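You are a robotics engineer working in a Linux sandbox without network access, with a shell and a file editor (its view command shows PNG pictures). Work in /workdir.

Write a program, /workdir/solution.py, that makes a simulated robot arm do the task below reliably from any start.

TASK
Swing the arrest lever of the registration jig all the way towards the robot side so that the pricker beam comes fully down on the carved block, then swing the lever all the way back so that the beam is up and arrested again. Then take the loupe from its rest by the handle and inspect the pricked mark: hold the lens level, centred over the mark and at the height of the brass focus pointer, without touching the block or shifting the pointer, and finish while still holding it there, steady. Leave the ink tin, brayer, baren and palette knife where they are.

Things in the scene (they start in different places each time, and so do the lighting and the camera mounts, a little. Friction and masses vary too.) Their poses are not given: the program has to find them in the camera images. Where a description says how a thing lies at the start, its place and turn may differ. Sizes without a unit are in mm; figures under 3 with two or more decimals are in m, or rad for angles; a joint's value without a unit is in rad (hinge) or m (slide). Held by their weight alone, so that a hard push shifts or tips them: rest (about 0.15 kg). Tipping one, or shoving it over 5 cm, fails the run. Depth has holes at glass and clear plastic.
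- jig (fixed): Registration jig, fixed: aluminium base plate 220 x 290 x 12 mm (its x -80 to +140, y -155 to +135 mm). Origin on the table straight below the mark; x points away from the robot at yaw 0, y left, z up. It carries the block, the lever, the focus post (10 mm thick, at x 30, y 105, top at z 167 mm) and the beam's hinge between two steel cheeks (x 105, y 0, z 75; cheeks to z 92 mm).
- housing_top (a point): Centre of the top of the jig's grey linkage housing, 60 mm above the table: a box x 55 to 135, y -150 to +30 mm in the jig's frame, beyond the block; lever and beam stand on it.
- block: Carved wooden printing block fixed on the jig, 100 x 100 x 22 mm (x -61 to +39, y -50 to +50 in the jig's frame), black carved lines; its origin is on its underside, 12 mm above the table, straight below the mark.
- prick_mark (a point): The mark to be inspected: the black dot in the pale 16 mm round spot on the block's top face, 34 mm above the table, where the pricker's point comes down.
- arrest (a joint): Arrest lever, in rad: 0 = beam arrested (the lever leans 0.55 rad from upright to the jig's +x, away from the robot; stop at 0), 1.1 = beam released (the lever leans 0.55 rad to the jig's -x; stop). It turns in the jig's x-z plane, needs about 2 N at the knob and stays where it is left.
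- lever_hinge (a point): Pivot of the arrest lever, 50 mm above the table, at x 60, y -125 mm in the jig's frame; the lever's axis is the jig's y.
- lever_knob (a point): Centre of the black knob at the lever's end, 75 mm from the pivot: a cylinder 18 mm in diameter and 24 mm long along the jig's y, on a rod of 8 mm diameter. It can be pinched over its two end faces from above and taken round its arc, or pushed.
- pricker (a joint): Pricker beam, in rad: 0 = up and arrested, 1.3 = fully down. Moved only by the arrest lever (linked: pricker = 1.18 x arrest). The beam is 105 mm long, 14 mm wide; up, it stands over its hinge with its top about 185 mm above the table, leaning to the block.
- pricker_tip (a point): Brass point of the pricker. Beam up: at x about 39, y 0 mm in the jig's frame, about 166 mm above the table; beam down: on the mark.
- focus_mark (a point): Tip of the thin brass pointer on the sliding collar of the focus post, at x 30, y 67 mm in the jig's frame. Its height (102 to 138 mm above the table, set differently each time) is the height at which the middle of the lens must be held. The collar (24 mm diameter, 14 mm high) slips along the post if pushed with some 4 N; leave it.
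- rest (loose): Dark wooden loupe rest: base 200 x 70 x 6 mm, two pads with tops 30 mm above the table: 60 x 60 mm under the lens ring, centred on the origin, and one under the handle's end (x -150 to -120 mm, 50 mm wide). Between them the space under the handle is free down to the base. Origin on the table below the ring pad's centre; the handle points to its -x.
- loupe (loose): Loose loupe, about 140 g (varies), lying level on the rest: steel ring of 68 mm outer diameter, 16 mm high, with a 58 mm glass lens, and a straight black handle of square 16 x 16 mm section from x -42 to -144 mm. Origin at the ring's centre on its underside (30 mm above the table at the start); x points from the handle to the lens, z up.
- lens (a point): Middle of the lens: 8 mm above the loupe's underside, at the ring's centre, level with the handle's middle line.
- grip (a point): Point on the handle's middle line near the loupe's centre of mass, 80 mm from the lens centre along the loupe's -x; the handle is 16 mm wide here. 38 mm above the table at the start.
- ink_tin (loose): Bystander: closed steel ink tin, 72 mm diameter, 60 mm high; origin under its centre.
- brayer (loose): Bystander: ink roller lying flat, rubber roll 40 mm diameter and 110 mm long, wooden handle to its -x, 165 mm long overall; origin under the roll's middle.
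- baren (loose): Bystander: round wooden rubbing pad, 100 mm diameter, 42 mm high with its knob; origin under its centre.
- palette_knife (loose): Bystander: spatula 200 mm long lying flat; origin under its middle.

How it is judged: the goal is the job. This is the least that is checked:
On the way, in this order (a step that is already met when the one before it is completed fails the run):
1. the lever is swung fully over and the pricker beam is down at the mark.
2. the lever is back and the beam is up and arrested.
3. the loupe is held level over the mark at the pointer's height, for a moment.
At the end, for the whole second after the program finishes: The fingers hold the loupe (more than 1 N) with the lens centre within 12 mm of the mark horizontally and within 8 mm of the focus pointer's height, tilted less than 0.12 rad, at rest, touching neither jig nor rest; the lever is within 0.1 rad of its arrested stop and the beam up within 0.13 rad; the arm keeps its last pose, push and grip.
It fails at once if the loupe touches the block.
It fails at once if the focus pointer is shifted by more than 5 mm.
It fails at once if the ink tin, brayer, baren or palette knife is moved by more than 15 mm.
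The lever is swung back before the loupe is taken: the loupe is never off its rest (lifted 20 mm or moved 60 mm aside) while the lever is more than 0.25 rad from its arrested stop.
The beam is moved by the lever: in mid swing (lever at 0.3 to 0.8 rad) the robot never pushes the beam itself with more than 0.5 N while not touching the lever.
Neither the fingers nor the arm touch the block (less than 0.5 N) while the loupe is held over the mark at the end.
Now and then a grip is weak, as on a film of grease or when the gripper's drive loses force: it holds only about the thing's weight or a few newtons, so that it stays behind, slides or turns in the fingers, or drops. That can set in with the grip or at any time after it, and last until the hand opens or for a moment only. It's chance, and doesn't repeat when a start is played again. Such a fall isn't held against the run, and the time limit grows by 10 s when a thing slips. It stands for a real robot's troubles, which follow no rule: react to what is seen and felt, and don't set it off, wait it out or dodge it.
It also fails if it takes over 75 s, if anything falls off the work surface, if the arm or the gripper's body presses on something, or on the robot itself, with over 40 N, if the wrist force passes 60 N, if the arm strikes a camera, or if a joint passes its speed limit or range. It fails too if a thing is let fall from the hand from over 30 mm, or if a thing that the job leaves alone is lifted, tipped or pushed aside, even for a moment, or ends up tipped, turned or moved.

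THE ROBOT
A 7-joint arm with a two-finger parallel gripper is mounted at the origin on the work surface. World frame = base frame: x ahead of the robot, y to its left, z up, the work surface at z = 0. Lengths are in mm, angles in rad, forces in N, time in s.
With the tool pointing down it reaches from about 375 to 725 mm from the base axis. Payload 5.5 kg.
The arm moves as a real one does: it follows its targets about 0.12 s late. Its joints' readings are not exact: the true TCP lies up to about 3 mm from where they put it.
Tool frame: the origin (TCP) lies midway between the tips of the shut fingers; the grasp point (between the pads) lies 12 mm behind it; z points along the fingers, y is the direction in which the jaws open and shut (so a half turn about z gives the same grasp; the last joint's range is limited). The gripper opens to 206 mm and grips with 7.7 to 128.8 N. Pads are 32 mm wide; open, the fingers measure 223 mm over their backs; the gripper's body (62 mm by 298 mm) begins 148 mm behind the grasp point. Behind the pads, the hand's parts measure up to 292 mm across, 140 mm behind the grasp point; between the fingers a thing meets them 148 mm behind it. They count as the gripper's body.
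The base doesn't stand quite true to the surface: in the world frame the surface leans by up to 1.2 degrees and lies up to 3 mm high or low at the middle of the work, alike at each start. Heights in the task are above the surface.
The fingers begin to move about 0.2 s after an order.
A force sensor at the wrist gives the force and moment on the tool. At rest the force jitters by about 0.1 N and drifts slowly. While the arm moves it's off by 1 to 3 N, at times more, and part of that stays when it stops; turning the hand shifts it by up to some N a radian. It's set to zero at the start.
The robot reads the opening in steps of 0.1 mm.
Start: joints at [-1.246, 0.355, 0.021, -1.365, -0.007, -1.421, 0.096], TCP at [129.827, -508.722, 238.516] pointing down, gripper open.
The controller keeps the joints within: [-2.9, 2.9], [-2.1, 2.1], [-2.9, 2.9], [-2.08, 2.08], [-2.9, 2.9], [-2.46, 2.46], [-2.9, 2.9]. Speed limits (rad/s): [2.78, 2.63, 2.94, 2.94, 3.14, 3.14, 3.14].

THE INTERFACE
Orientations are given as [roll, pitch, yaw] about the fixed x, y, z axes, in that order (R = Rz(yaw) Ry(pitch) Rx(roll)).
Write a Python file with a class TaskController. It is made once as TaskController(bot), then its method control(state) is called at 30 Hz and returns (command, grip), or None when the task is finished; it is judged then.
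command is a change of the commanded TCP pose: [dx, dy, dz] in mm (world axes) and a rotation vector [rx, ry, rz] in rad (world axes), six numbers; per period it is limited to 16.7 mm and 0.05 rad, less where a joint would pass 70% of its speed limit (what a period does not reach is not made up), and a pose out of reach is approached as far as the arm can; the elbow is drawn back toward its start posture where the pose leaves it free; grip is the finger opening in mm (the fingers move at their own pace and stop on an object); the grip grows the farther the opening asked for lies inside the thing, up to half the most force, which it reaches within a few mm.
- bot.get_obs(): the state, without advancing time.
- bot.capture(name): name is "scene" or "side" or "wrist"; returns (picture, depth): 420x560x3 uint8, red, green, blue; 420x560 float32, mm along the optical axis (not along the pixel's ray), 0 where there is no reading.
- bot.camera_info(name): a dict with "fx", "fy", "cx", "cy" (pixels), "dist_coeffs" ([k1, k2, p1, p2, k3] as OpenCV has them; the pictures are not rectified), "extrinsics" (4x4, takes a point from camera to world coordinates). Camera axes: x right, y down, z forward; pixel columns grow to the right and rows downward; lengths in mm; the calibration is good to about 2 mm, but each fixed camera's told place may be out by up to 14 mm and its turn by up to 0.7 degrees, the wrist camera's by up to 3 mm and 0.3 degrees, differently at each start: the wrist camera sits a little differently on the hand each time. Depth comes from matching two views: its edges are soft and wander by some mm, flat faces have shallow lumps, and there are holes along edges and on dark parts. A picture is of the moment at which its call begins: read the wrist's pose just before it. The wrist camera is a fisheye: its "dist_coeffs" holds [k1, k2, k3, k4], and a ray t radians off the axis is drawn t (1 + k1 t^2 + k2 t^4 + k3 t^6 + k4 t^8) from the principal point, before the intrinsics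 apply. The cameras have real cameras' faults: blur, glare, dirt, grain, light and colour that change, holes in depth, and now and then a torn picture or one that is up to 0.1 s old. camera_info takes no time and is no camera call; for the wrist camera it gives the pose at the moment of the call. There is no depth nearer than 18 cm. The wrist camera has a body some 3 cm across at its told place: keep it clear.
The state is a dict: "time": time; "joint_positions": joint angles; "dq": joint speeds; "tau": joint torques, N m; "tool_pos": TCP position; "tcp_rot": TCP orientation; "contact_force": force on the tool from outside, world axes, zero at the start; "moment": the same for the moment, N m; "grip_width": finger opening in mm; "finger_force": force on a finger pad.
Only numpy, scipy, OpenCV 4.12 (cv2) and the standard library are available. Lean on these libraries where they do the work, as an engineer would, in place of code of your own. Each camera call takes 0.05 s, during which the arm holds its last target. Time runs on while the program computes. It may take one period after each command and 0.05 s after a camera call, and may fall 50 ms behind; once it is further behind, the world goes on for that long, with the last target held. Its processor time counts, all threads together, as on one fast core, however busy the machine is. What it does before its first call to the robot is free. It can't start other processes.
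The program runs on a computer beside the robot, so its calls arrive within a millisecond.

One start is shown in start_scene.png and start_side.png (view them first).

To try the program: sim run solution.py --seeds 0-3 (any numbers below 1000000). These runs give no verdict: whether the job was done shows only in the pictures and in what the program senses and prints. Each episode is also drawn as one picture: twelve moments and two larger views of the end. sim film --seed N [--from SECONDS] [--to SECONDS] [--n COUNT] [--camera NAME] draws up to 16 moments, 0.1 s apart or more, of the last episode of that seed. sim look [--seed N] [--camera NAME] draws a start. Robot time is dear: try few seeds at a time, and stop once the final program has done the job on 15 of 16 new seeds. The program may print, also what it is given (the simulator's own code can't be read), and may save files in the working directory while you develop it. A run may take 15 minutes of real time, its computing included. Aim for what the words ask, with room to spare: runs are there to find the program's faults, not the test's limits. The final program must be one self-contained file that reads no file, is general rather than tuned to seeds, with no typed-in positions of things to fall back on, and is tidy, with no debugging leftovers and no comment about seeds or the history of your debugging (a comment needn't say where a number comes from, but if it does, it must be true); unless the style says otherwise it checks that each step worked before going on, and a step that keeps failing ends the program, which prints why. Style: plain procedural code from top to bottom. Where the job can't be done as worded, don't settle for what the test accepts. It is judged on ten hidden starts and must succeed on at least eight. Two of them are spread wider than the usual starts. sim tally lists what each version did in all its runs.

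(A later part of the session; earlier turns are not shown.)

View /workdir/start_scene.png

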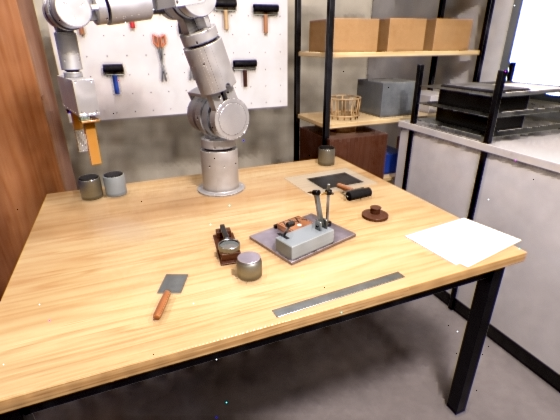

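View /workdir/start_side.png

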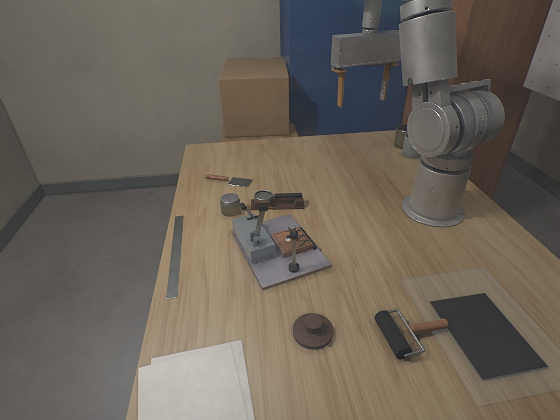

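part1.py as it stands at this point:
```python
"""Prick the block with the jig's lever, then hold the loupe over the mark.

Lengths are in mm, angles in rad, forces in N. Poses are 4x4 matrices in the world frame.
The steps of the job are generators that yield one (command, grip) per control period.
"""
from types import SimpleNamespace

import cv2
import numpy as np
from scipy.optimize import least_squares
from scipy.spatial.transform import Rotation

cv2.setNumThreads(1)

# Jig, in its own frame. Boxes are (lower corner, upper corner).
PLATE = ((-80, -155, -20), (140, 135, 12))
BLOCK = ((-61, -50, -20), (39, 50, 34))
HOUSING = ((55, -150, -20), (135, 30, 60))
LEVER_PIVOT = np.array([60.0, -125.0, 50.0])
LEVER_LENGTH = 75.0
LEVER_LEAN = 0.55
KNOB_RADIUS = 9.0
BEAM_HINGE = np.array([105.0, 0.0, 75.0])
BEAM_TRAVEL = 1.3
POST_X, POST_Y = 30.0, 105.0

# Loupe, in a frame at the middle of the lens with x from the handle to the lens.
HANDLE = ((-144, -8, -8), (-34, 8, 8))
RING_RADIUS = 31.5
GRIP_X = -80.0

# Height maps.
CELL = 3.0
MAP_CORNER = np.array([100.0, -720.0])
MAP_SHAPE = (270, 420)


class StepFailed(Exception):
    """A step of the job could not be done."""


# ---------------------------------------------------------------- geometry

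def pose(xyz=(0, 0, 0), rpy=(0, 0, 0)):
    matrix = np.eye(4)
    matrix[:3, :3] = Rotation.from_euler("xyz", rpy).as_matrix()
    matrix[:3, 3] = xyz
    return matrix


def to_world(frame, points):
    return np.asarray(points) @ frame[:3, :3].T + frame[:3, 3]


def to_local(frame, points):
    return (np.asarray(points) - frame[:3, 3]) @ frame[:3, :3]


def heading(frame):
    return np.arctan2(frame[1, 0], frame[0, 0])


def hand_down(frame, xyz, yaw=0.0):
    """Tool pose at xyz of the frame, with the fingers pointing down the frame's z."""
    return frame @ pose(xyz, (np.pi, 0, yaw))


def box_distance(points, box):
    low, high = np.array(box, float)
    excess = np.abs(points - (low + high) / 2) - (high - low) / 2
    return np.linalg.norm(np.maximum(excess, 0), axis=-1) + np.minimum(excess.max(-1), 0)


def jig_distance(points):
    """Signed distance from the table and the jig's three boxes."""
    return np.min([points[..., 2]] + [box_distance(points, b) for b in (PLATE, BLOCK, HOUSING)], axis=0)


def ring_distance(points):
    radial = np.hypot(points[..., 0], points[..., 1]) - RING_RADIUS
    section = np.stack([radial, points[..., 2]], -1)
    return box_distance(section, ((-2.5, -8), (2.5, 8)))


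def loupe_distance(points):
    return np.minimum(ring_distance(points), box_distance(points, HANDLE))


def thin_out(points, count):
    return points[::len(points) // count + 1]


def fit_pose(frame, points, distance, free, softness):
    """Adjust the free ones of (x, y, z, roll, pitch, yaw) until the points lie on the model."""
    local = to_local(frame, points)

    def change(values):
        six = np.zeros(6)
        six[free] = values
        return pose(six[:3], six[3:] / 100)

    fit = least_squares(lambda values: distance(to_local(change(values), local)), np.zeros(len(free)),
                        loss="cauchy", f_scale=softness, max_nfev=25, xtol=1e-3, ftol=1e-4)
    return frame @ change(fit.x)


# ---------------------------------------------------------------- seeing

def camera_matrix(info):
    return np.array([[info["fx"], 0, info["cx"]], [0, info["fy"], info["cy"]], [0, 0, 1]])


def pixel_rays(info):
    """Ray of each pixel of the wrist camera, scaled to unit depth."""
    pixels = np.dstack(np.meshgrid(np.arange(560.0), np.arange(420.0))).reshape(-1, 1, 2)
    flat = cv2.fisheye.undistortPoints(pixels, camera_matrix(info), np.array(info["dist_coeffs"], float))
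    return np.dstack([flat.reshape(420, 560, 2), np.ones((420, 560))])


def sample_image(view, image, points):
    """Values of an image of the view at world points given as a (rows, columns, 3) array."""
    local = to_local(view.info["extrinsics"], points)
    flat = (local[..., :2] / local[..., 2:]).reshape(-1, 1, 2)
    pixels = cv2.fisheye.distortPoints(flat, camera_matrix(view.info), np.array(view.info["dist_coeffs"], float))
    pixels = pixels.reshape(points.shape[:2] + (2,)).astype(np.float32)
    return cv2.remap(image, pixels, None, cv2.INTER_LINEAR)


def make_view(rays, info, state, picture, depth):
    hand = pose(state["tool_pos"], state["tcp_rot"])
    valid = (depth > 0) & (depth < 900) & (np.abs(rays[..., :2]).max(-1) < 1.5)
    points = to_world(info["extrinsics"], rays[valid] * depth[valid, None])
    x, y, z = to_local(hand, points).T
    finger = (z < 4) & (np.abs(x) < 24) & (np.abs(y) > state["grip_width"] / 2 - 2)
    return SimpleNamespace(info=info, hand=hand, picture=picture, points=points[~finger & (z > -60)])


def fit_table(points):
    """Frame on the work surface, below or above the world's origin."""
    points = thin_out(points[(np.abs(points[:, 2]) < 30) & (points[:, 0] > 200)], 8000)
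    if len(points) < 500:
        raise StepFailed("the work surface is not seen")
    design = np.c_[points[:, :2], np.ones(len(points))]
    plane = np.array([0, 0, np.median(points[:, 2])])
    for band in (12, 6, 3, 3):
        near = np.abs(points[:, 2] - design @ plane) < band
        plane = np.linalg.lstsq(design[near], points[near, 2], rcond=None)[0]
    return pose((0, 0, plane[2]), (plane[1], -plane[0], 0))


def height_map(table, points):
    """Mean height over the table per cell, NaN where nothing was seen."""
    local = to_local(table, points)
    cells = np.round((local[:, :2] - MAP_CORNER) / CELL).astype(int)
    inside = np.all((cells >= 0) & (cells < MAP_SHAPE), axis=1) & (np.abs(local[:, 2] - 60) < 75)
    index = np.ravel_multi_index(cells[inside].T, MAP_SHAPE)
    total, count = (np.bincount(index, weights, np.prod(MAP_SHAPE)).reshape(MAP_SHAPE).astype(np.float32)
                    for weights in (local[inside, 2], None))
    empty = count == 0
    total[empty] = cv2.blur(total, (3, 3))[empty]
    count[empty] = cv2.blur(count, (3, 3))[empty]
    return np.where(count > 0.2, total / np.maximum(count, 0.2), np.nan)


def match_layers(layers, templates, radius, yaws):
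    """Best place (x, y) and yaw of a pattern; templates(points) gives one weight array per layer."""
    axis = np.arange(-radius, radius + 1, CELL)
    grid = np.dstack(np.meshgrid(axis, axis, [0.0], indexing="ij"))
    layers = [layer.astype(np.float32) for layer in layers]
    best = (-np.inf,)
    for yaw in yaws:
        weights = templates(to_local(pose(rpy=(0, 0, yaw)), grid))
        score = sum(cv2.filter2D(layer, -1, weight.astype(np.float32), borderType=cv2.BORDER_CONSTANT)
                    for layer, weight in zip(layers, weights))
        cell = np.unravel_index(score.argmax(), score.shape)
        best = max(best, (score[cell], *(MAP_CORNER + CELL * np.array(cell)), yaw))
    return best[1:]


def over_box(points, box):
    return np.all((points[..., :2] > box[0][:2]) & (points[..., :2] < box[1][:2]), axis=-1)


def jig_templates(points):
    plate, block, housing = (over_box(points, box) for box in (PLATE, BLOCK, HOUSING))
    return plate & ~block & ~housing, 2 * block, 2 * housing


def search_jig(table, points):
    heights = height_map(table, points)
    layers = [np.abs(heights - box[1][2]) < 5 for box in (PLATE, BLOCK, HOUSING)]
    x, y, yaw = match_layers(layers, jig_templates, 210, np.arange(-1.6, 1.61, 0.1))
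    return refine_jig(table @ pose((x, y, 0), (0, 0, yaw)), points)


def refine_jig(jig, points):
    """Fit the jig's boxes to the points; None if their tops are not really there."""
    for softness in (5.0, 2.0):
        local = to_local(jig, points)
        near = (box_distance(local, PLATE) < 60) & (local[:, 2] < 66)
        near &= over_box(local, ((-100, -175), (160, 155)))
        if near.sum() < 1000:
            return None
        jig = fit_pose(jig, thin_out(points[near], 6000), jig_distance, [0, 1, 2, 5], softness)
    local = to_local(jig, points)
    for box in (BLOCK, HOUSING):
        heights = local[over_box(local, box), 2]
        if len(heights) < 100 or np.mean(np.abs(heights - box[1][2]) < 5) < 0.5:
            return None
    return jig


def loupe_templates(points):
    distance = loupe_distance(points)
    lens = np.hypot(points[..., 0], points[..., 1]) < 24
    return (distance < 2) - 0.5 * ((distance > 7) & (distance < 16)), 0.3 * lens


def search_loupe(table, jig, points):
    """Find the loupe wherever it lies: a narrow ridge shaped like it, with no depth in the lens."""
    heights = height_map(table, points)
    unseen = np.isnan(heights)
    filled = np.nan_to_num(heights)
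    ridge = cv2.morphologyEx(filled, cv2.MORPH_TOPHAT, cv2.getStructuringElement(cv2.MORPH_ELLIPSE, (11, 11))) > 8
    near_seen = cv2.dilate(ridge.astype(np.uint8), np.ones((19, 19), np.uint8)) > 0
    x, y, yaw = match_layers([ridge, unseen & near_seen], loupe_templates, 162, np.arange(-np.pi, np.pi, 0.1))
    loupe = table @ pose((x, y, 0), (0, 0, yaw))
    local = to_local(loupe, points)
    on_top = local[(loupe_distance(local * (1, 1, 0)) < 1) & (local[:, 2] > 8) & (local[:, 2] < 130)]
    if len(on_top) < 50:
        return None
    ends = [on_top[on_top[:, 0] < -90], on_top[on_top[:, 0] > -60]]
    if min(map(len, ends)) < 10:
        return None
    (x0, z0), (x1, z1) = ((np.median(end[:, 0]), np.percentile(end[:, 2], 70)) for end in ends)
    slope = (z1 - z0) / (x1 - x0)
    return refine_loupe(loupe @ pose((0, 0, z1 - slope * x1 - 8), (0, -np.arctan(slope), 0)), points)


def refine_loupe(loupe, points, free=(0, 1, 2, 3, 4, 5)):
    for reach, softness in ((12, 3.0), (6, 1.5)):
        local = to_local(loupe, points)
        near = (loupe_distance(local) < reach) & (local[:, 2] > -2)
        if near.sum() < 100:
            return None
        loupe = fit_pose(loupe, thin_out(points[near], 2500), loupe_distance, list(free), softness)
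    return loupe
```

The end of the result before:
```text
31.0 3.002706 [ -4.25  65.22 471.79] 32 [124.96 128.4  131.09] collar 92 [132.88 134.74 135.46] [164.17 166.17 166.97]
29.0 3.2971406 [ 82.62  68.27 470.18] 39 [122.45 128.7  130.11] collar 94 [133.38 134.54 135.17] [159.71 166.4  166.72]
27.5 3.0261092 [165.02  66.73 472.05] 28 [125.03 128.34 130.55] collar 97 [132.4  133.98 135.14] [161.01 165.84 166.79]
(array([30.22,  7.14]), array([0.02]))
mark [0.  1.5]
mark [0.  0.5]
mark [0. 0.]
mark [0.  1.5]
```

```bash
cd /workdir; cat > solution.py <<'E'
"""Prick the block with the jig's lever, then hold the loupe over the mark.

Lengths are in mm, angles in rad, forces in N. Poses are 4x4 matrices, in the world frame
unless said otherwise. Everything is located with the wrist camera. The steps of the job are
generators that yield one (command, grip) per control period; job() at the bottom runs them.
"""
from types import SimpleNamespace

import cv2
import numpy as np
from scipy.ndimage import gaussian_filter1d
from scipy.optimize import least_squares
from scipy.spatial.transform import Rotation

cv2.setNumThreads(1)

# The jig, in its own frame. Boxes are (lower corner, upper corner) and reach into the table.
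PLATE = ((-80, -155, -20), (140, 135, 12))
BLOCK = ((-61, -50, -20), (39, 50, 34))
HOUSING = ((55, -150, -20), (135, 30, 60))
LEVER_PIVOT = np.array([60.0, -125.0, 50.0])
LEVER_LENGTH = 75.0
LEVER_TRAVEL = 1.1
KNOB_RADIUS = 9.0
BEAM_HINGE = np.array([105.0, 0.0, 75.0])
BEAM_TRAVEL = 1.3
POST_X, POST_Y = 30.0, 105.0

# The loupe, in a frame at the middle of the lens with x from the handle to the lens.
HANDLE = ((-144, -8, -8), (-34, 8, 8))
RING_RADIUS = 31.5
GRIP_X = -80.0

# The hand.
RATE = 30
TIP_DEPTH = 12.0      # from the grasp point to the finger tips
WIDE_OPEN = 206.0
FORK_GAP = 36.0       # opening with which the fingers straddle the lever's knob
GRASP_GAP = 44.0      # opening with which they go down over the loupe's handle
STOP_FORCE = 10.0     # push that shows the lever is against a stop
BUMP_FORCE = 15.0     # change of wrist force that ends a move
FIRM_FORCE = 40.0     # least finger force of a sound grip

# Heights over the table.
CLEAR_HEIGHT = 210.0  # finger tips, above all of the jig
CARRY_HEIGHT = 150.0  # lens, above the lever's knob

# Height maps, and the bearings from which the table is surveyed.
CELL = 4.0
MAP_CORNER = np.array([120.0, -720.0])
MAP_SHAPE = (195, 330)
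SURVEY_BEARINGS = (-0.6, 0.05, 0.45, -0.3, -0.95)


class StepFailed(Exception):
    """A step of the job could not be done."""


# ---------------------------------------------------------------- geometry

def pose(xyz=(0, 0, 0), rpy=(0, 0, 0)):
    matrix = np.eye(4)
    matrix[:3, :3] = Rotation.from_euler("xyz", rpy).as_matrix()
    matrix[:3, 3] = xyz
    return matrix


def to_world(frame, points):
    return np.asarray(points) @ frame[:3, :3].T + frame[:3, 3]


def to_local(frame, points):
    return (np.asarray(points) - frame[:3, 3]) @ frame[:3, :3]


def relative(frame, other):
    return np.linalg.inv(frame) @ other


def heading(frame):
    return np.arctan2(frame[1, 0], frame[0, 0])


def dip(frame):
    """Angle by which the frame's x axis points below level."""
    return -np.arcsin(frame[2, 0])


def pose_change(start, end):
    return np.r_[end[:3, 3] - start[:3, 3], Rotation.from_matrix(end[:3, :3] @ start[:3, :3].T).as_rotvec()]


def separation(first, second):
    """Distance and angle between two poses."""
    return np.linalg.norm(pose_change(first, second).reshape(2, 3), axis=1)


def hand_down(frame, xyz=(0, 0, 0), yaw=0.0):
    """Tool pose at xyz of the frame, with the fingers pointing down the frame's z."""
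    return frame @ pose(xyz, (np.pi, 0, yaw))


def grasp_frame(hand):
    """Frame at the grasp point, with z back up the fingers."""
    return hand @ pose((0, 0, -TIP_DEPTH), (np.pi, 0, 0))


def hand_for(loupe, held):
    """Tool pose that puts the loupe at a pose; held is the loupe's pose in the grasp frame."""
    return hand_down(loupe @ np.linalg.inv(held), (0, 0, -TIP_DEPTH))


def at_height(table, frame, height):
    """The frame moved straight up or down to a height over the table."""
    return pose(table[:3, 2] * (height - to_local(table, frame[:3, 3])[2])) @ frame


def over_box(points, box):
    return np.all((points[..., :2] > box[0][:2]) & (points[..., :2] < box[1][:2]), axis=-1)


def box_distance(points, box):
    low, high = np.array(box, float)
    excess = np.abs(points - (low + high) / 2) - (high - low) / 2
    return np.linalg.norm(np.maximum(excess, 0), axis=-1) + np.minimum(excess.max(-1), 0)


def jig_distance(points):
    """Signed distance from the table and the jig's three boxes."""
    return np.min([points[..., 2]] + [box_distance(points, box) for box in (PLATE, BLOCK, HOUSING)], axis=0)


def ring_distance(points):
    section = np.stack([np.hypot(points[..., 0], points[..., 1]) - RING_RADIUS, points[..., 2]], -1)
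    return box_distance(section, ((-2.5, -8), (2.5, 8)))


def loupe_distance(points):
    return np.minimum(ring_distance(points), box_distance(points, HANDLE))


def thin_out(points, count):
    return points[::len(points) // count + 1]


def points_around(points, centre, reach):
    return points[np.abs(points - centre).max(axis=1) < reach]


def fit_pose(frame, points, distance, free, softness):
    """Adjust the free ones of (x, y, z, roll, pitch, yaw) until the points lie on the model."""
    local = to_local(frame, points)

    def change(values):
        six = np.zeros(6)
        six[free] = values
        return pose(six[:3], six[3:] / 100)

    fit = least_squares(lambda values: distance(to_local(change(values), local)), np.zeros(len(free)),
                        loss="cauchy", f_scale=softness, max_nfev=25, xtol=1e-3, ftol=1e-4)
    return frame @ change(fit.x)


# ---------------------------------------------------------------- camera

def lens_model(info):
    matrix = np.array([[info["fx"], 0, info["cx"]], [0, info["fy"], info["cy"]], [0, 0, 1]])
    return matrix, np.array(info["dist_coeffs"], float)


def pixel_rays(info):
    """Ray of each pixel of the wrist camera, scaled to unit depth."""
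    pixels = np.dstack(np.meshgrid(np.arange(560.0), np.arange(420.0))).reshape(-1, 1, 2)
    flat = cv2.fisheye.undistortPoints(pixels, *lens_model(info))
    return np.dstack([flat.reshape(420, 560, 2), np.ones((420, 560))])


def look(robot):
    """Take a wrist picture, with its depth as world points and the fingers left out."""
    info = robot.bot.camera_info("wrist")
    state = robot.bot.get_obs()
    picture, depth = robot.bot.capture("wrist")
    hand = pose(state["tool_pos"], state["tcp_rot"])
    valid = (depth > 0) & (depth < 900) & robot.usable_pixels
    points = to_world(info["extrinsics"], robot.rays[valid] * depth[valid, None])
    x, y, z = to_local(hand, points).T
    finger = (z < 4) & (np.abs(x) < 24) & (np.abs(y) > state["grip_width"] / 2 - 2)
    return SimpleNamespace(info=info, hand=hand, picture=picture, points=points[~finger & (z > -60)])


def colours_at(view, points):
    """Colours that a view shows at world points given as a (rows, columns, 3) array."""
    local = to_local(view.info["extrinsics"], points)
    pixels = cv2.fisheye.distortPoints((local[..., :2] / local[..., 2:]).reshape(-1, 1, 2), *lens_model(view.info))
    pixels = pixels.reshape(points.shape[:2] + (2,)).astype(np.float32)
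    return cv2.remap(view.picture.astype(np.float32), pixels, None, cv2.INTER_LINEAR)


# ---------------------------------------------------------------- finding the table and the jig

def fit_table(points):
    """Frame on the work surface, at the robot's base."""
    points = thin_out(points[(np.abs(points[:, 2]) < 30) & (points[:, 0] > 200)], 8000)
    if len(points) < 500:
        raise StepFailed("the work surface is not seen")
    design = np.c_[points[:, :2], np.ones(len(points))]
    plane = np.array([0, 0, np.median(points[:, 2])])
    for band in (12, 6, 3, 3):
        near = np.abs(points[:, 2] - design @ plane) < band
        plane = np.linalg.lstsq(design[near], points[near, 2], rcond=None)[0]
    return pose((0, 0, plane[2]), (plane[1], -plane[0], 0))


def height_map(table, points):
    """Mean height over the table per cell, NaN where nothing was seen."""
    local = to_local(table, points)
    cells = np.round((local[:, :2] - MAP_CORNER) / CELL).astype(int)
    inside = np.all((cells >= 0) & (cells < MAP_SHAPE), axis=1) & (local[:, 2] > -15) & (local[:, 2] < 135)
    index = np.ravel_multi_index(cells[inside].T, MAP_SHAPE)
    total = np.bincount(index, local[inside, 2], np.prod(MAP_SHAPE))
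    count = np.bincount(index, None, np.prod(MAP_SHAPE))
    return np.where(count > 0, total / np.maximum(count, 1), np.nan).reshape(MAP_SHAPE).astype(np.float32)


def match_layers(table, layers, templates, radius, yaws):
    """Pose on the table at which a pattern fits best; templates(points) gives weights per layer."""
    axis = np.arange(-radius, radius + 1, CELL)
    grid = np.dstack(np.meshgrid(axis, axis, [0.0], indexing="ij"))
    layers = [layer.astype(np.float32) for layer in layers]
    matches = []
    for yaw in yaws:
        weights = templates(to_local(pose(rpy=(0, 0, yaw)), grid))
        score = sum(cv2.filter2D(layer, -1, weight.astype(np.float32), borderType=cv2.BORDER_CONSTANT)
                    for layer, weight in zip(layers, weights))
        cell = np.unravel_index(score.argmax(), score.shape)
        matches.append((score[cell], *(MAP_CORNER + CELL * np.array(cell)), yaw))
    _, x, y, yaw = max(matches)
    return table @ pose((x, y, 0), (0, 0, yaw))


def jig_templates(points):
    plate, block, housing = (over_box(points, box) for box in (PLATE, BLOCK, HOUSING))
    return plate & ~block & ~housing, 2 * block, 2 * housing


def search_jig(table, points):
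    heights = height_map(table, points)
    layers = [np.abs(heights - box[1][2]) < 5 for box in (PLATE, BLOCK, HOUSING)]
    return refine_jig(match_layers(table, layers, jig_templates, 208, np.arange(-1.6, 1.61, 0.1)), points)


def refine_jig(jig, points):
    """Fit the jig's boxes to the points; None if their tops are not really there."""
    for softness in (5.0, 2.0):
        near = box_distance(to_local(jig, points), ((-100, -175, -10), (160, 155, 66))) < 0
        if near.sum() < 1000:
            return None
        jig = fit_pose(jig, thin_out(points[near], 6000), jig_distance, [0, 1, 2, 5], softness)
    local = to_local(jig, points)
    for box in (BLOCK, HOUSING):
        heights = local[over_box(local, box), 2]
        if len(heights) < 100 or np.mean(np.abs(heights - box[1][2]) < 5) < 0.5:
            return None
    return jig


def lever_angle(jig, points):
    """The lever's angle, read from the back of the beam that it drives; NaN if that is not seen."""
    x, y, z = (to_local(jig, points) - BEAM_HINGE).T
    radius = np.hypot(x, z)
    on_beam = (np.abs(y) < 7) & (radius > 45) & (radius < 97) & (z > -9) & (x < 10)
    if on_beam.sum() < 20:
        return np.nan
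    rise = np.median(np.arctan2(z[on_beam], -x[on_beam]) - 5 / radius[on_beam])
    return LEVER_TRAVEL * (1 - rise / BEAM_TRAVEL)


def pointer_height_by_colour(jig, views):
    """Triangulate the brass pointer, a yellow line along the jig's y, from views spread along x."""
    level = 120.0
    across = np.arange(POST_X - 25, POST_X + 25, 0.5)
    grid = to_world(jig, np.dstack(np.meshgrid(across, np.arange(73.0, 88.0), [level])))
    design, crossings = [], []
    for view in views:
        red, green, blue = colours_at(view, grid).mean(axis=0).T
        brass = (red - blue) / (red + green + blue + 20)
        crossing = across[gaussian_filter1d(brass, 4, order=2).argmin()]
        camera = to_local(jig, view.info["extrinsics"][:3, 3])
        design.append((1, (crossing - camera[0]) / (camera[2] - level)))
        crossings.append(crossing)
    x, rise = np.linalg.lstsq(design, crossings, rcond=None)[0]
    misfit = np.abs(np.dot(design, (x, rise)) - crossings).max()
    return level + rise if misfit < 1.5 and abs(x - POST_X) < 5 else np.nan


def pointer_height(jig, views):
    """Height of the focus pointer, if two of three ways of measuring it agree; else None."""
    x, y, z = to_local(jig, np.vstack([view.points for view in views])).T
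    radius = np.hypot(x - POST_X, y - POST_Y)
    on_collar = (radius > 7) & (radius < 13) & (z > 90) & (z < 155)
    on_pointer = (np.abs(x - POST_X) < 6) & (y > 70) & (y < 90) & (z > 90) & (z < 150)
    heights = [pointer_height_by_colour(jig, views)]
    heights += [np.median(z[part]) - top for part, top in ((on_collar, 7), (on_pointer, 1.5)) if part.sum() > 15]
    heights = np.sort([height for height in heights if 96 < height < 144])
    print("Pointer height readings:", np.round(heights, 1))
    if len(heights) < 2 or np.diff(heights).min() > 4:
        return None
    return np.median(heights)


# ---------------------------------------------------------------- finding the loupe

def loupe_templates(points):
    distance = loupe_distance(points)
    lens = np.hypot(points[..., 0], points[..., 1]) < 24
    return (distance < 2) - 0.5 * ((distance > 7) & (distance < 16)), 0.3 * lens


def search_loupe(table, points):
    """Find the loupe wherever it lies: a narrow ridge of its shape, with no depth in the lens."""
    heights = height_map(table, points)
    disc = cv2.getStructuringElement(cv2.MORPH_ELLIPSE, (9, 9))
    ridge = cv2.morphologyEx(np.nan_to_num(heights), cv2.MORPH_TOPHAT, disc) > 8
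    hole = np.isnan(heights) & (cv2.dilate(ridge.astype(np.uint8), disc, iterations=2) > 0)
    loupe = match_layers(table, [ridge, hole], loupe_templates, 160, np.arange(-np.pi, np.pi, 0.08))
    local = to_local(loupe, points)
    on_top = local[(loupe_distance(local * (1, 1, 0)) < 1) & (local[:, 2] > 8) & (local[:, 2] < 135)]
    ends = [on_top[on_top[:, 0] < -80], on_top[on_top[:, 0] > -50]]
    if min(map(len, ends)) < 10:
        return None
    (x0, z0), (x1, z1) = ((np.median(end[:, 0]), np.percentile(end[:, 2], 70)) for end in ends)
    slope = (z1 - z0) / (x1 - x0)
    return refine_loupe(loupe @ pose((0, 0, z1 - slope * x1 - 8), (0, -np.arctan(slope), 0)), points)


def ring_is_seen(loupe, points):
    """Whether the points show the top of the ring at this pose, with nothing inside it."""
    local = to_local(loupe, points_around(points, loupe[:3, 3], 45))
    radius = np.hypot(local[:, 0], local[:, 1])
    at_top = np.abs(local[:, 2] - 8) < 3.5
    rim = local[at_top & (np.abs(radius - RING_RADIUS) < 3.5)]
    sectors = np.histogram(np.arctan2(rim[:, 1], rim[:, 0]), 12, (-np.pi, np.pi))[0]
    return np.sum(sectors >= 3) >= 7 and np.sum(at_top & (radius < 22)) < len(rim) / 3


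def refine_loupe(loupe, points):
    """Fit the loupe's ring and handle to the points; None if it is not really there."""
    points = points_around(points, to_world(loupe, (-55, 0, 0)), 120)
    for reach, softness in ((14, 3.0), (6, 1.5)):
        local = to_local(loupe, points)
        near = (loupe_distance(local) < reach) & (local[:, 2] > -2)
        if near.sum() < 100:
            return None
        loupe = fit_pose(loupe, thin_out(points[near], 1500), loupe_distance, [0, 1, 2, 3, 4, 5], softness)
    return loupe if ring_is_seen(loupe, points) else None


def loupe_in_hand(view):
    """Pose of the loupe in the grasp frame, however it has turned or slid between the pads."""
    points = points_around(to_local(grasp_frame(view.hand), view.points), 0, 140)
    points = points[np.abs(points[:, 1]) < 42]
    sample = thin_out(points, 1500)
    guesses = [pose((0, 0, sag), (0, pitch, 0)) @ pose((slide - GRIP_X, 0, 0))
               for pitch in np.arange(-0.8, 1.7, 0.08) for sag in (0, -10) for slide in (-12, 0, 12)]
    best = max(guesses, key=lambda guess: np.sum(loupe_distance(to_local(guess, sample) - (0, 0, 4)) < 1))
    return refine_loupe(pose((-GRIP_X, 0, 0)), points) if False else refine_loupe(best, points)
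E
python3 - <<'E'
s=open('/workdir/solution.py').read()
i=s.index('def loupe_in_hand')
s=s[:i]+'''def loupe_in_hand(view, held):
    """Pose of the loupe in the grasp frame, last known as held; None if it is not seen there."""
    points = points_around(to_local(grasp_frame(view.hand), view.points), 0, 140)
    points = points[np.abs(points[:, 1]) < 42]
    if ring_is_seen(held, points):
        return refine_loupe(held, points)
    sample = thin_out(points, 1500)
    guesses = [pose((0, 0, sag), (0, pitch, 0)) @ pose((slide - GRIP_X, 0, 0))
               for pitch in np.arange(-0.8, 1.7, 0.08) for sag in (0, -10) for slide in (-12, 0, 12)]
    best = max(guesses, key=lambda guess: np.sum(loupe_distance(to_local(guess, sample) - (0, 0, 4)) < 1))
    return refine_loupe(best, points)


# ---------------------------------------------------------------- moving

def hand_pose(robot):
    return pose(robot.state["tool_pos"], robot.state["tcp_rot"])


def command(robot, target):
    """Spend one period moving the commanded pose to the target."""
    change = pose_change(robot.target, target)
    robot.target = target
    yield change, robot.grip


def wait(robot, seconds):
    for _ in range(round(seconds * RATE)):
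        yield np.zeros(6), robot.grip


def ease(seconds):
    """Share of a move done after each of its periods, starting and ending gently."""
    return (1 - np.cos(np.linspace(0, np.pi, round(seconds * RATE) + 1)[1:])) / 2


def move(robot, goal, speed=350.0, all_is_well=lambda: True):
    """Move to the goal, curving around the base. False if cut short by a bump or by the check."""
    start, force = robot.target, robot.state["contact_force"]
    turn = pose_change(start, goal)[3:]
    distance, angle = separation(start, goal)
    first, last = (np.array([np.hypot(x, y), np.arctan2(y, x), z]) for x, y, z in (start[:3, 3], goal[:3, 3]))
    for share in ease(max(np.pi / 2 * distance / speed, 1.25 * angle, 0.4)):
        radius, bearing, z = first + share * (last - first)
        target = pose((radius * np.cos(bearing), radius * np.sin(bearing), z))
        target[:3, :3] = Rotation.from_rotvec(share * turn).as_matrix() @ start[:3, :3]
        yield from command(robot, target)
        if np.linalg.norm(robot.state["contact_force"] - force) > BUMP_FORCE:
            print("Bumped into something")
            yield from back_off(robot)
            return False
        if not all_is_well():
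            return False
    return True


def back_off(robot):
    """Bring the commanded pose, which runs ahead of the hand, back to a little behind it."""
    start = robot.target
    lag = pose_change(start, hand_pose(robot))[:3]
    for share in (0.4, 0.8, 1.2):
        yield from command(robot, pose(share * lag) @ start)
    yield from wait(robot, 0.3)


def go(robot, goal, speed=350.0):
    """Move to the goal and settle, making up for what the arm did not follow. True if it got there."""
    for _ in range(2):
        if not (yield from move(robot, goal, speed)):
            return False
        yield from wait(robot, 0.4)
        distance, angle = separation(hand_pose(robot), goal)
        if distance < 6 and angle < 0.03:
            return True
        robot.target = hand_pose(robot)
    return False


def rise_clear(robot, table):
    if to_local(table, robot.target[:3, 3])[2] < CLEAR_HEIGHT - 5:
        if not (yield from move(robot, at_height(table, robot.target, CLEAR_HEIGHT), 250)):
            raise StepFailed("the hand is caught on something")


def survey_pose(bearing):
    return hand_down(pose(rpy=(0, 0, bearing)), (440, 0, 300))


# ---------------------------------------------------------------- step 1: survey

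def survey(robot):
    """Look over the table from above until the jig and the loupe are both found."""
    clouds = []
    for bearing in SURVEY_BEARINGS:
        yield from go(robot, survey_pose(bearing), 450)
        clouds.append(look(robot).points)
        if len(clouds) > 1:
            points = np.vstack(clouds)
            table = fit_table(points)
            jig, loupe = search_jig(table, points), search_loupe(table, points)
            if jig is not None and loupe is not None:
                return SimpleNamespace(table=table, jig=jig, rest=loupe)
    raise StepFailed("the jig or the loupe is not found")


def measure_jig(robot, scene):
    """Pass over the jig to fix its pose and the height of the focus pointer."""
    for y in (65, 80, 50):
        views = []
        for x in (-70, 5, 80):
            yield from go(robot, hand_down(scene.jig, (x, y, CLEAR_HEIGHT)))
            views.append(look(robot))
        jig = refine_jig(scene.jig, np.vstack([view.points for view in views]))
        height = None if jig is None else pointer_height(jig, views)
        if height is not None:
            scene.jig, scene.focus_height = jig, height
            return
    raise StepFailed("the height of the focus pointer cannot be measured")


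# ---------------------------------------------------------------- step 2: the lever

def fork_pose(jig, angle, shift=0.0):
    """Tool pose with a finger before and behind the knob, shifted along the jig's x."""
    lean = LEVER_TRAVEL / 2 - angle
    knob = LEVER_PIVOT + LEVER_LENGTH * np.array([np.sin(lean), 0, np.cos(lean)])
    return hand_down(jig, knob + (shift, 0, -6), np.pi / 2)


def straddle_knob(robot, scene, angle):
    robot.grip = FORK_GAP
    for _ in range(3):
        yield from rise_clear(robot, scene.table)
        fork = fork_pose(scene.jig, angle)
        yield from go(robot, at_height(scene.table, fork, CLEAR_HEIGHT))
        seen = lever_angle(scene.jig, look(robot).points)
        if abs(seen - angle) > 0.15:
            angle = np.clip(seen, 0, LEVER_TRAVEL)
        elif (yield from go(robot, fork, 130)):
            return angle
    raise StepFailed("the fingers do not get around the lever's knob")


def push_lever(robot, jig, start, end):
    """Push the knob round its arc, the last of it slowly. True if a stop is felt at the end."""
    way = 1 if end > 0 else -1
    slack = -way * (FORK_GAP / 2 - KNOB_RADIUS)
    zero = robot.state["contact_force"]
    near_end = end - way * 0.13

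    def push():
        return way * (robot.state["contact_force"] - zero) @ jig[:3, 0]

    for share in ease(0.4):
        yield from command(robot, fork_pose(jig, start, slack * share))
    for share in ease(1.8):
        if push() > 2.5 * STOP_FORCE:
            yield from back_off(robot)
            return False
        yield from command(robot, fork_pose(jig, start + (near_end - start) * share, slack))
    for angle in near_end + way * np.arange(0, 0.34, 0.005):
        if push() > STOP_FORCE:
            break
        yield from command(robot, fork_pose(jig, angle, slack))
    stop_felt = push() > STOP_FORCE
    yield from back_off(robot)
    yield from move(robot, pose(-slack * jig[:3, 0]) @ robot.target)
    yield from wait(robot, 0.3)
    return stop_felt


def swing_lever(robot, scene, start, end):
    """Swing the straddled lever to a stop, until the stop is felt and the beam is seen to agree."""
    for _ in range(3):
        stop_felt = yield from push_lever(robot, scene.jig, start, end)
        seen = lever_angle(scene.jig, look(robot).points)
        print(f"Lever to {end}: stop felt {stop_felt}, seen at {seen:.2f}")
        if stop_felt and abs(seen - end) < 0.1:
            return
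        start = yield from straddle_knob(robot, scene, end)
    raise StepFailed(f"the lever does not reach its stop at {end} rad")


# ---------------------------------------------------------------- step 3: taking the loupe

def find_loupe(robot, scene, last_seen):
    """Look for the loupe from above where it was last, then all over the table."""
    robot.grip = WIDE_OPEN
    x, y = last_seen[:2, 3]
    bearing = np.arctan2(y, x)
    above = hand_down(pose(rpy=(0, 0, bearing)), (np.clip(np.hypot(x, y) - 100, 420, 650), 0, 250))
    clouds = []
    for viewpoint in [above] + [survey_pose(other) for other in sorted(SURVEY_BEARINGS, key=lambda b: abs(b - bearing))]:
        yield from go(robot, viewpoint)
        clouds.append(look(robot).points)
        loupe = search_loupe(scene.table, np.vstack(clouds[-2:]))
        if loupe is not None:
            return loupe
    raise StepFailed("the loupe is lost")


def plan_grasp(table, loupe, points):
    """Tool pose on the handle, as near the grip point and as deep as there is room for the fingers."""
    lying = relative(table, loupe)
    pitch = np.clip(dip(lying), -0.3, 0.3) if abs(dip(lying)) > 0.05 else 0.0
    options = []
    for along in GRIP_X + np.array([0, 12, -12, -24]):
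        grasp = table @ pose(to_world(lying, (along, 0, 0)), (0, pitch, heading(lying)))
        x, y, z = to_local(grasp, points).T
        below = z[(np.abs(x) < 19) & (np.abs(y) > 15) & (np.abs(y) < GRASP_GAP / 2 + 12) & (z < 100)]
        floor = max(np.percentile(below, 92) if len(below) > 20 else -np.inf, -to_local(table, grasp[:3, 3])[2])
        tips = max(-TIP_DEPTH, floor + 2)
        options.append((tips + 0.2 * abs(along - GRIP_X), tips, grasp))
    _, tips, grasp = min(options, key=lambda option: option[0])
    return hand_down(grasp, (0, 0, min(tips, 0)))


def handle_is_between_pads(robot):
    return 12 < robot.state["grip_width"] < 24


def grip_is_firm(robot):
    return handle_is_between_pads(robot) and robot.state["finger_force"] > FIRM_FORCE


def let_go(robot, scene):
    robot.grip = GRASP_GAP
    yield from wait(robot, 0.6)
    yield from rise_clear(robot, scene.table)


def grasp_loupe(robot, scene, loupe):
    """Grip the handle. Returns the loupe's pose in the grasp frame, or None with the hand open."""
    robot.grip = 120.0
    lying = relative(scene.table, loupe)
    x, y, _ = to_world(lying, (GRIP_X, 0, 0))
    yield from go(robot, hand_down(scene.table, (x, y, CLEAR_HEIGHT), heading(lying)))
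    points = look(robot).points
    loupe = refine_loupe(loupe, points)
    if loupe is None:
        print("The loupe is not where it was expected")
        return None
    robot.grip = GRASP_GAP
    grasp = plan_grasp(scene.table, loupe, points)
    arrived = yield from go(robot, grasp @ pose((0, 0, -35)), 250)
    if arrived and (yield from go(robot, grasp, 60)):
        for _ in range(2):
            robot.grip = 0.0
            yield from wait(robot, 0.9)
            if grip_is_firm(robot):
                view = look(robot)
                held = loupe_in_hand(view, relative(grasp_frame(view.hand), loupe))
                if held is not None:
                    return held
            print(f"Poor grip: {robot.state['grip_width']:.1f} mm, {robot.state['finger_force']:.1f} N")
            robot.grip = GRASP_GAP
            yield from wait(robot, 0.7)
    yield from let_go(robot, scene)
    return None


# ---------------------------------------------------------------- step 4: holding it over the mark

def confirm_grip(robot, held):
    """The loupe's present pose in the grasp frame if it is still firmly held as it was, else None."""
    for _ in range(2):
        if not grip_is_firm(robot):
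            break
        now = loupe_in_hand(look(robot), held)
        if now is not None and np.linalg.norm((now - held)[[0, 2], 3]) < 4 and abs(dip(now) - dip(held)) < 0.04:
            return now
        yield from wait(robot, 0.1)
    return None


def carry(robot, held, goal, speed):
    """Move the hand while feeling and watching the loupe. False if it slipped or the way is blocked."""
    next_look = robot.state["time"]

    def all_is_well():
        nonlocal next_look
        if not grip_is_firm(robot):
            return False
        if robot.state["time"] < next_look:
            return True
        next_look = robot.state["time"] + 0.4
        view = look(robot)
        return ring_is_seen(grasp_frame(view.hand) @ held, view.points)

    for _ in range(4):
        if (yield from move(robot, goal, speed, all_is_well)):
            return True
        if (yield from confirm_grip(robot, held)) is None:
            return False
        next_look = robot.state["time"] + 0.8
    return False


def gate_pose(scene, height):
    """Lens pose beside the mark, clear of the pricker, the pointer and the lever."""
    return scene.jig @ pose((-10, -50, height))


def inspect_mark(robot, scene, held):
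    """Bring the lens over the mark and check it there. False if the loupe has to be gripped anew."""
    loupe = grasp_frame(robot.target) @ held
    behind_post = to_local(scene.jig, loupe[:3, 3])[1] > 40
    height = CLEAR_HEIGHT if behind_post else CARRY_HEIGHT
    focus = scene.jig @ pose((0, 0, scene.focus_height))
    if not (yield from carry(robot, held, hand_for(at_height(scene.table, loupe, height), held), 130)):
        return False
    held = yield from confirm_grip(robot, held)
    if held is None or abs(dip(held)) > 0.15:
        return False
    for goal, speed in ((gate_pose(scene, height), 280), (focus, 130)):
        if not (yield from carry(robot, held, hand_for(goal, pads_only(held)), speed)):
            return False
    for _ in range(6):
        yield from wait(robot, 0.5)
        now = yield from confirm_grip(robot, held)
        if now is None:
            return False
        lens = grasp_frame(hand_pose(robot)) @ now
        offset = to_local(focus, lens[:3, 3])
        tilt = np.arccos(min(1.0, lens[:3, 2] @ focus[:3, 2]))
        print(f"Lens off by {np.round(offset, 1)} mm, tilted {tilt:.3f}")
        if np.hypot(*offset[:2]) < 3 and abs(offset[2]) < 2 and tilt < 0.05:
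            return True
        goal = hand_for(focus, pads_only(now))
        correction = pose_change(hand_pose(robot), goal)
        trimmed = robot.target.copy()
        trimmed[:3, 3] += 0.7 * correction[:3]
        trimmed[:3, :3] = Rotation.from_rotvec(0.7 * correction[3:]).as_matrix() @ trimmed[:3, :3]
        yield from move(robot, trimmed, 60)
    raise StepFailed("the lens does not settle over the mark")


def pads_only(held):
    """The held pose without the roll and yaw that flat pads on a square handle do not allow."""
    return pose(held[:3, 3], (0, dip(held), 0))


def put_back(robot, scene, held):
    """Lay the loupe on its rest, low end first, and let go. Returns about where it is left."""
    def remeasure(held):
        now = loupe_in_hand(look(robot), held)
        return held if now is None else pads_only(now)

    def still_there():
        return handle_is_between_pads(robot)

    def hand_over(frame, held, clearance):
        """Upright hand that holds the loupe as if its low end had been raised off the frame's."""
        low_end = np.array([34.0 if dip(held) > 0 else -144.0, 0, -8])
        inset = 8 * np.clip(dip(held) / 0.2, 0, 1)
        return hand_down(frame, low_end - to_world(held, low_end) + (-inset, 0, clearance - TIP_DEPTH))

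    held = remeasure(held)
    print(f"Putting the loupe back, turned by {dip(held):.2f} in the fingers")
    rest = scene.table @ pose(to_local(scene.table, scene.rest[:3, 3]), (0, 0, heading(scene.rest)))
    route = [hand_over(rest, held, 25)]
    if np.linalg.norm((route[0] - robot.target)[:2, 3]) > 60:
        height = max(CARRY_HEIGHT - TIP_DEPTH, to_local(scene.table, route[0][:3, 3])[2])
        start = robot.target
        if np.linalg.norm(to_local(scene.jig, (grasp_frame(start) @ held)[:3, 3])[:2]) < 60:
            start = hand_for(gate_pose(scene, height), pose((-GRIP_X, 0, 0)))
        route = [at_height(scene.table, start, height), at_height(scene.table, route[0], height)] + route
    for goal in route:
        if still_there():
            yield from move(robot, goal, 200, still_there)
    if still_there():
        yield from wait(robot, 0.2)
        held = remeasure(held)
        yield from move(robot, hand_over(rest, held, 0), 60, still_there)
    if still_there() and abs(dip(held)) > 0.08:
        robot.grip = robot.state["grip_width"] - 0.2
        yield from wait(robot, 0.3)
        for share in ease(0.5 + 1.5 * abs(dip(held))):
            yield from command(robot, hand_over(rest, pose(rpy=(0, -share * dip(held), 0)) @ held, 0))
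    left_at = grasp_frame(robot.target) @ held
    yield from let_go(robot, scene)
    return left_at


# ---------------------------------------------------------------- the job

def job(robot):
    scene = yield from survey(robot)
    yield from measure_jig(robot, scene)

    angle = yield from straddle_knob(robot, scene, 0.0)
    yield from swing_lever(robot, scene, angle, LEVER_TRAVEL)
    yield from swing_lever(robot, scene, LEVER_TRAVEL, 0.0)
    yield from rise_clear(robot, scene.table)

    loupe = scene.rest
    for _ in range(5):
        held = yield from grasp_loupe(robot, scene, loupe)
        if held is not None:
            if (yield from inspect_mark(robot, scene, held)):
                print("Done: the lens is held over the mark")
                return
            print(f"The grip failed at {robot.state['time']:.1f} s")
            loupe = yield from put_back(robot, scene, held)
        loupe = yield from find_loupe(robot, scene, loupe)
    raise StepFailed("the loupe cannot be held")


class TaskController:
    def __init__(self, bot):
        rays = pixel_rays(bot.camera_info("wrist"))
        self.robot = SimpleNamespace(bot=bot, state=bot.get_obs(), grip=WIDE_OPEN, rays=rays,
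                                     usable_pixels=np.abs(rays).max(axis=-1) < 1.5)
        self.robot.target = hand_pose(self.robot)
        self.steps = job(self.robot)

    def control(self, state):
        self.robot.state = state
        try:
            return next(self.steps, None)
        except StepFailed as failure:
            print("Giving up:", failure)
            return None
'''
open('/workdir/solution.py','w').write(s)
E
cat >> logger.py <<'E'
_mj = measure_jig
def measure_jig(robot, scene):
    yield from _mj(robot, scene)
    print('jig', scene.jig[:2,3].round(), round(heading(scene.jig),2), 'loupe', scene.rest[:2,3].round(), round(heading(scene.rest),2), 't', robot.state['time'])
E
cat > t3.py <<'E'
from solution import *
import pickle,time,sys
np.set_printoptions(precision=2,suppress=True,linewidth=160)
class B:
    def __init__(s,l): s.l=l
    def camera_info(s,n): return s.l[1]
    def get_obs(s): return s.l[2]
    def capture(s,n): return s.l[3],s.l[4]
def load(f):
    L,tr=pickle.load(open(f,'rb')); R=pixel_rays(L[0][1]); U=np.abs(R).max(-1)<1.5
    return [look(SimpleNamespace(bot=B(l),rays=R,usable_pixels=U)) for l in L],L,tr
def s(T): return None if T is None else (T[:3,3],Rotation.from_matrix(T[:3,:3]).as_euler('xyz')*100)
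if __name__=='__main__':
    V,L,tr=load('d/r000.pkl')
    P=np.vstack([v.points for v in V[:2]]); T=fit_table(P); t=time.time(); J=search_jig(T,P); Lp=search_loupe(T,P); print(s(J),s(Lp),time.time()-t)
    print(pointer_height(J,V[2:5]),[lever_angle(J,v.points) for v in V[2:9]])
    print(s(refine_loupe(Lp,V[9].points)), s(plan_grasp(T,Lp,V[9].points)))
    for v in V[11:]:
        t=time.time();print(s(loupe_in_hand(v,pose((80,0,0)))),s(loupe_in_hand(v,pose((80,0,30)))),time.time()-t)
E
OMP_NUM_THREADS=1 python3 t3.py
```

```text
(array([483.23, 175.48,  -4.03]), array([ -0.94,  -0.11, -21.35])) (array([ 470.27, -409.24,   38.77]), array([-0.63,  0.74, 18.6 ])) 1.8767919540405273
Pointer height readings: [127.6 128.  128.1]
128.0391725193402 [nan, np.float64(-0.030222843113139143), np.float64(-0.0210223244069236), np.float64(-0.05113319974636452), np.float64(-0.05879922959527491), np.float64(1.1084542821594872), np.float64(-0.05439844685455076)]
(array([ 470.7 , -408.72,   39.08]), array([-0.04,  0.76, 18.81])) (array([ 391.64, -424.15,   27.36]), array([313.25,   0.26,  18.6 ]))
(array([80.48, -0.14, -0.34]), array([ 0.51,  0.44, -1.01])) (array([80.48, -0.14, -0.34]), array([ 0.51,  0.44, -1.01])) 0.16313433647155762
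(array([80.6 , -0.07, -0.34]), array([ 0.73,  0.44, -1.06])) (array([80.6 , -0.07, -0.34]), array([ 0.73,  0.44, -1.06])) 0.1472024917602539
(array([80.66,  0.03, -0.28]), array([0.95, 0.47, 2.92])) (array([80.66,  0.03, -0.28]), array([0.95, 0.47, 2.92])) 0.12352633476257324
(array([80.58, -0.23, -0.23]), array([ 0.79,  0.45, -4.1 ])) (array([80.58, -0.23, -0.23]), array([ 0.79,  0.45, -4.1 ])) 0.13269376754760742
(array([80.56,  0.02, -0.3 ]), array([ 0.43,  0.49, -3.52])) (array([80.56,  0.02, -0.3 ]), array([ 0.43,  0.49, -3.52])) 0.16707372665405273
(array([80.6 , -0.1 , -0.28]), array([ 0.44,  0.45, -3.26])) (array([80.6 , -0.1 , -0.28]), array([ 0.44,  0.45, -3.26])) 0.1795191764831543
```

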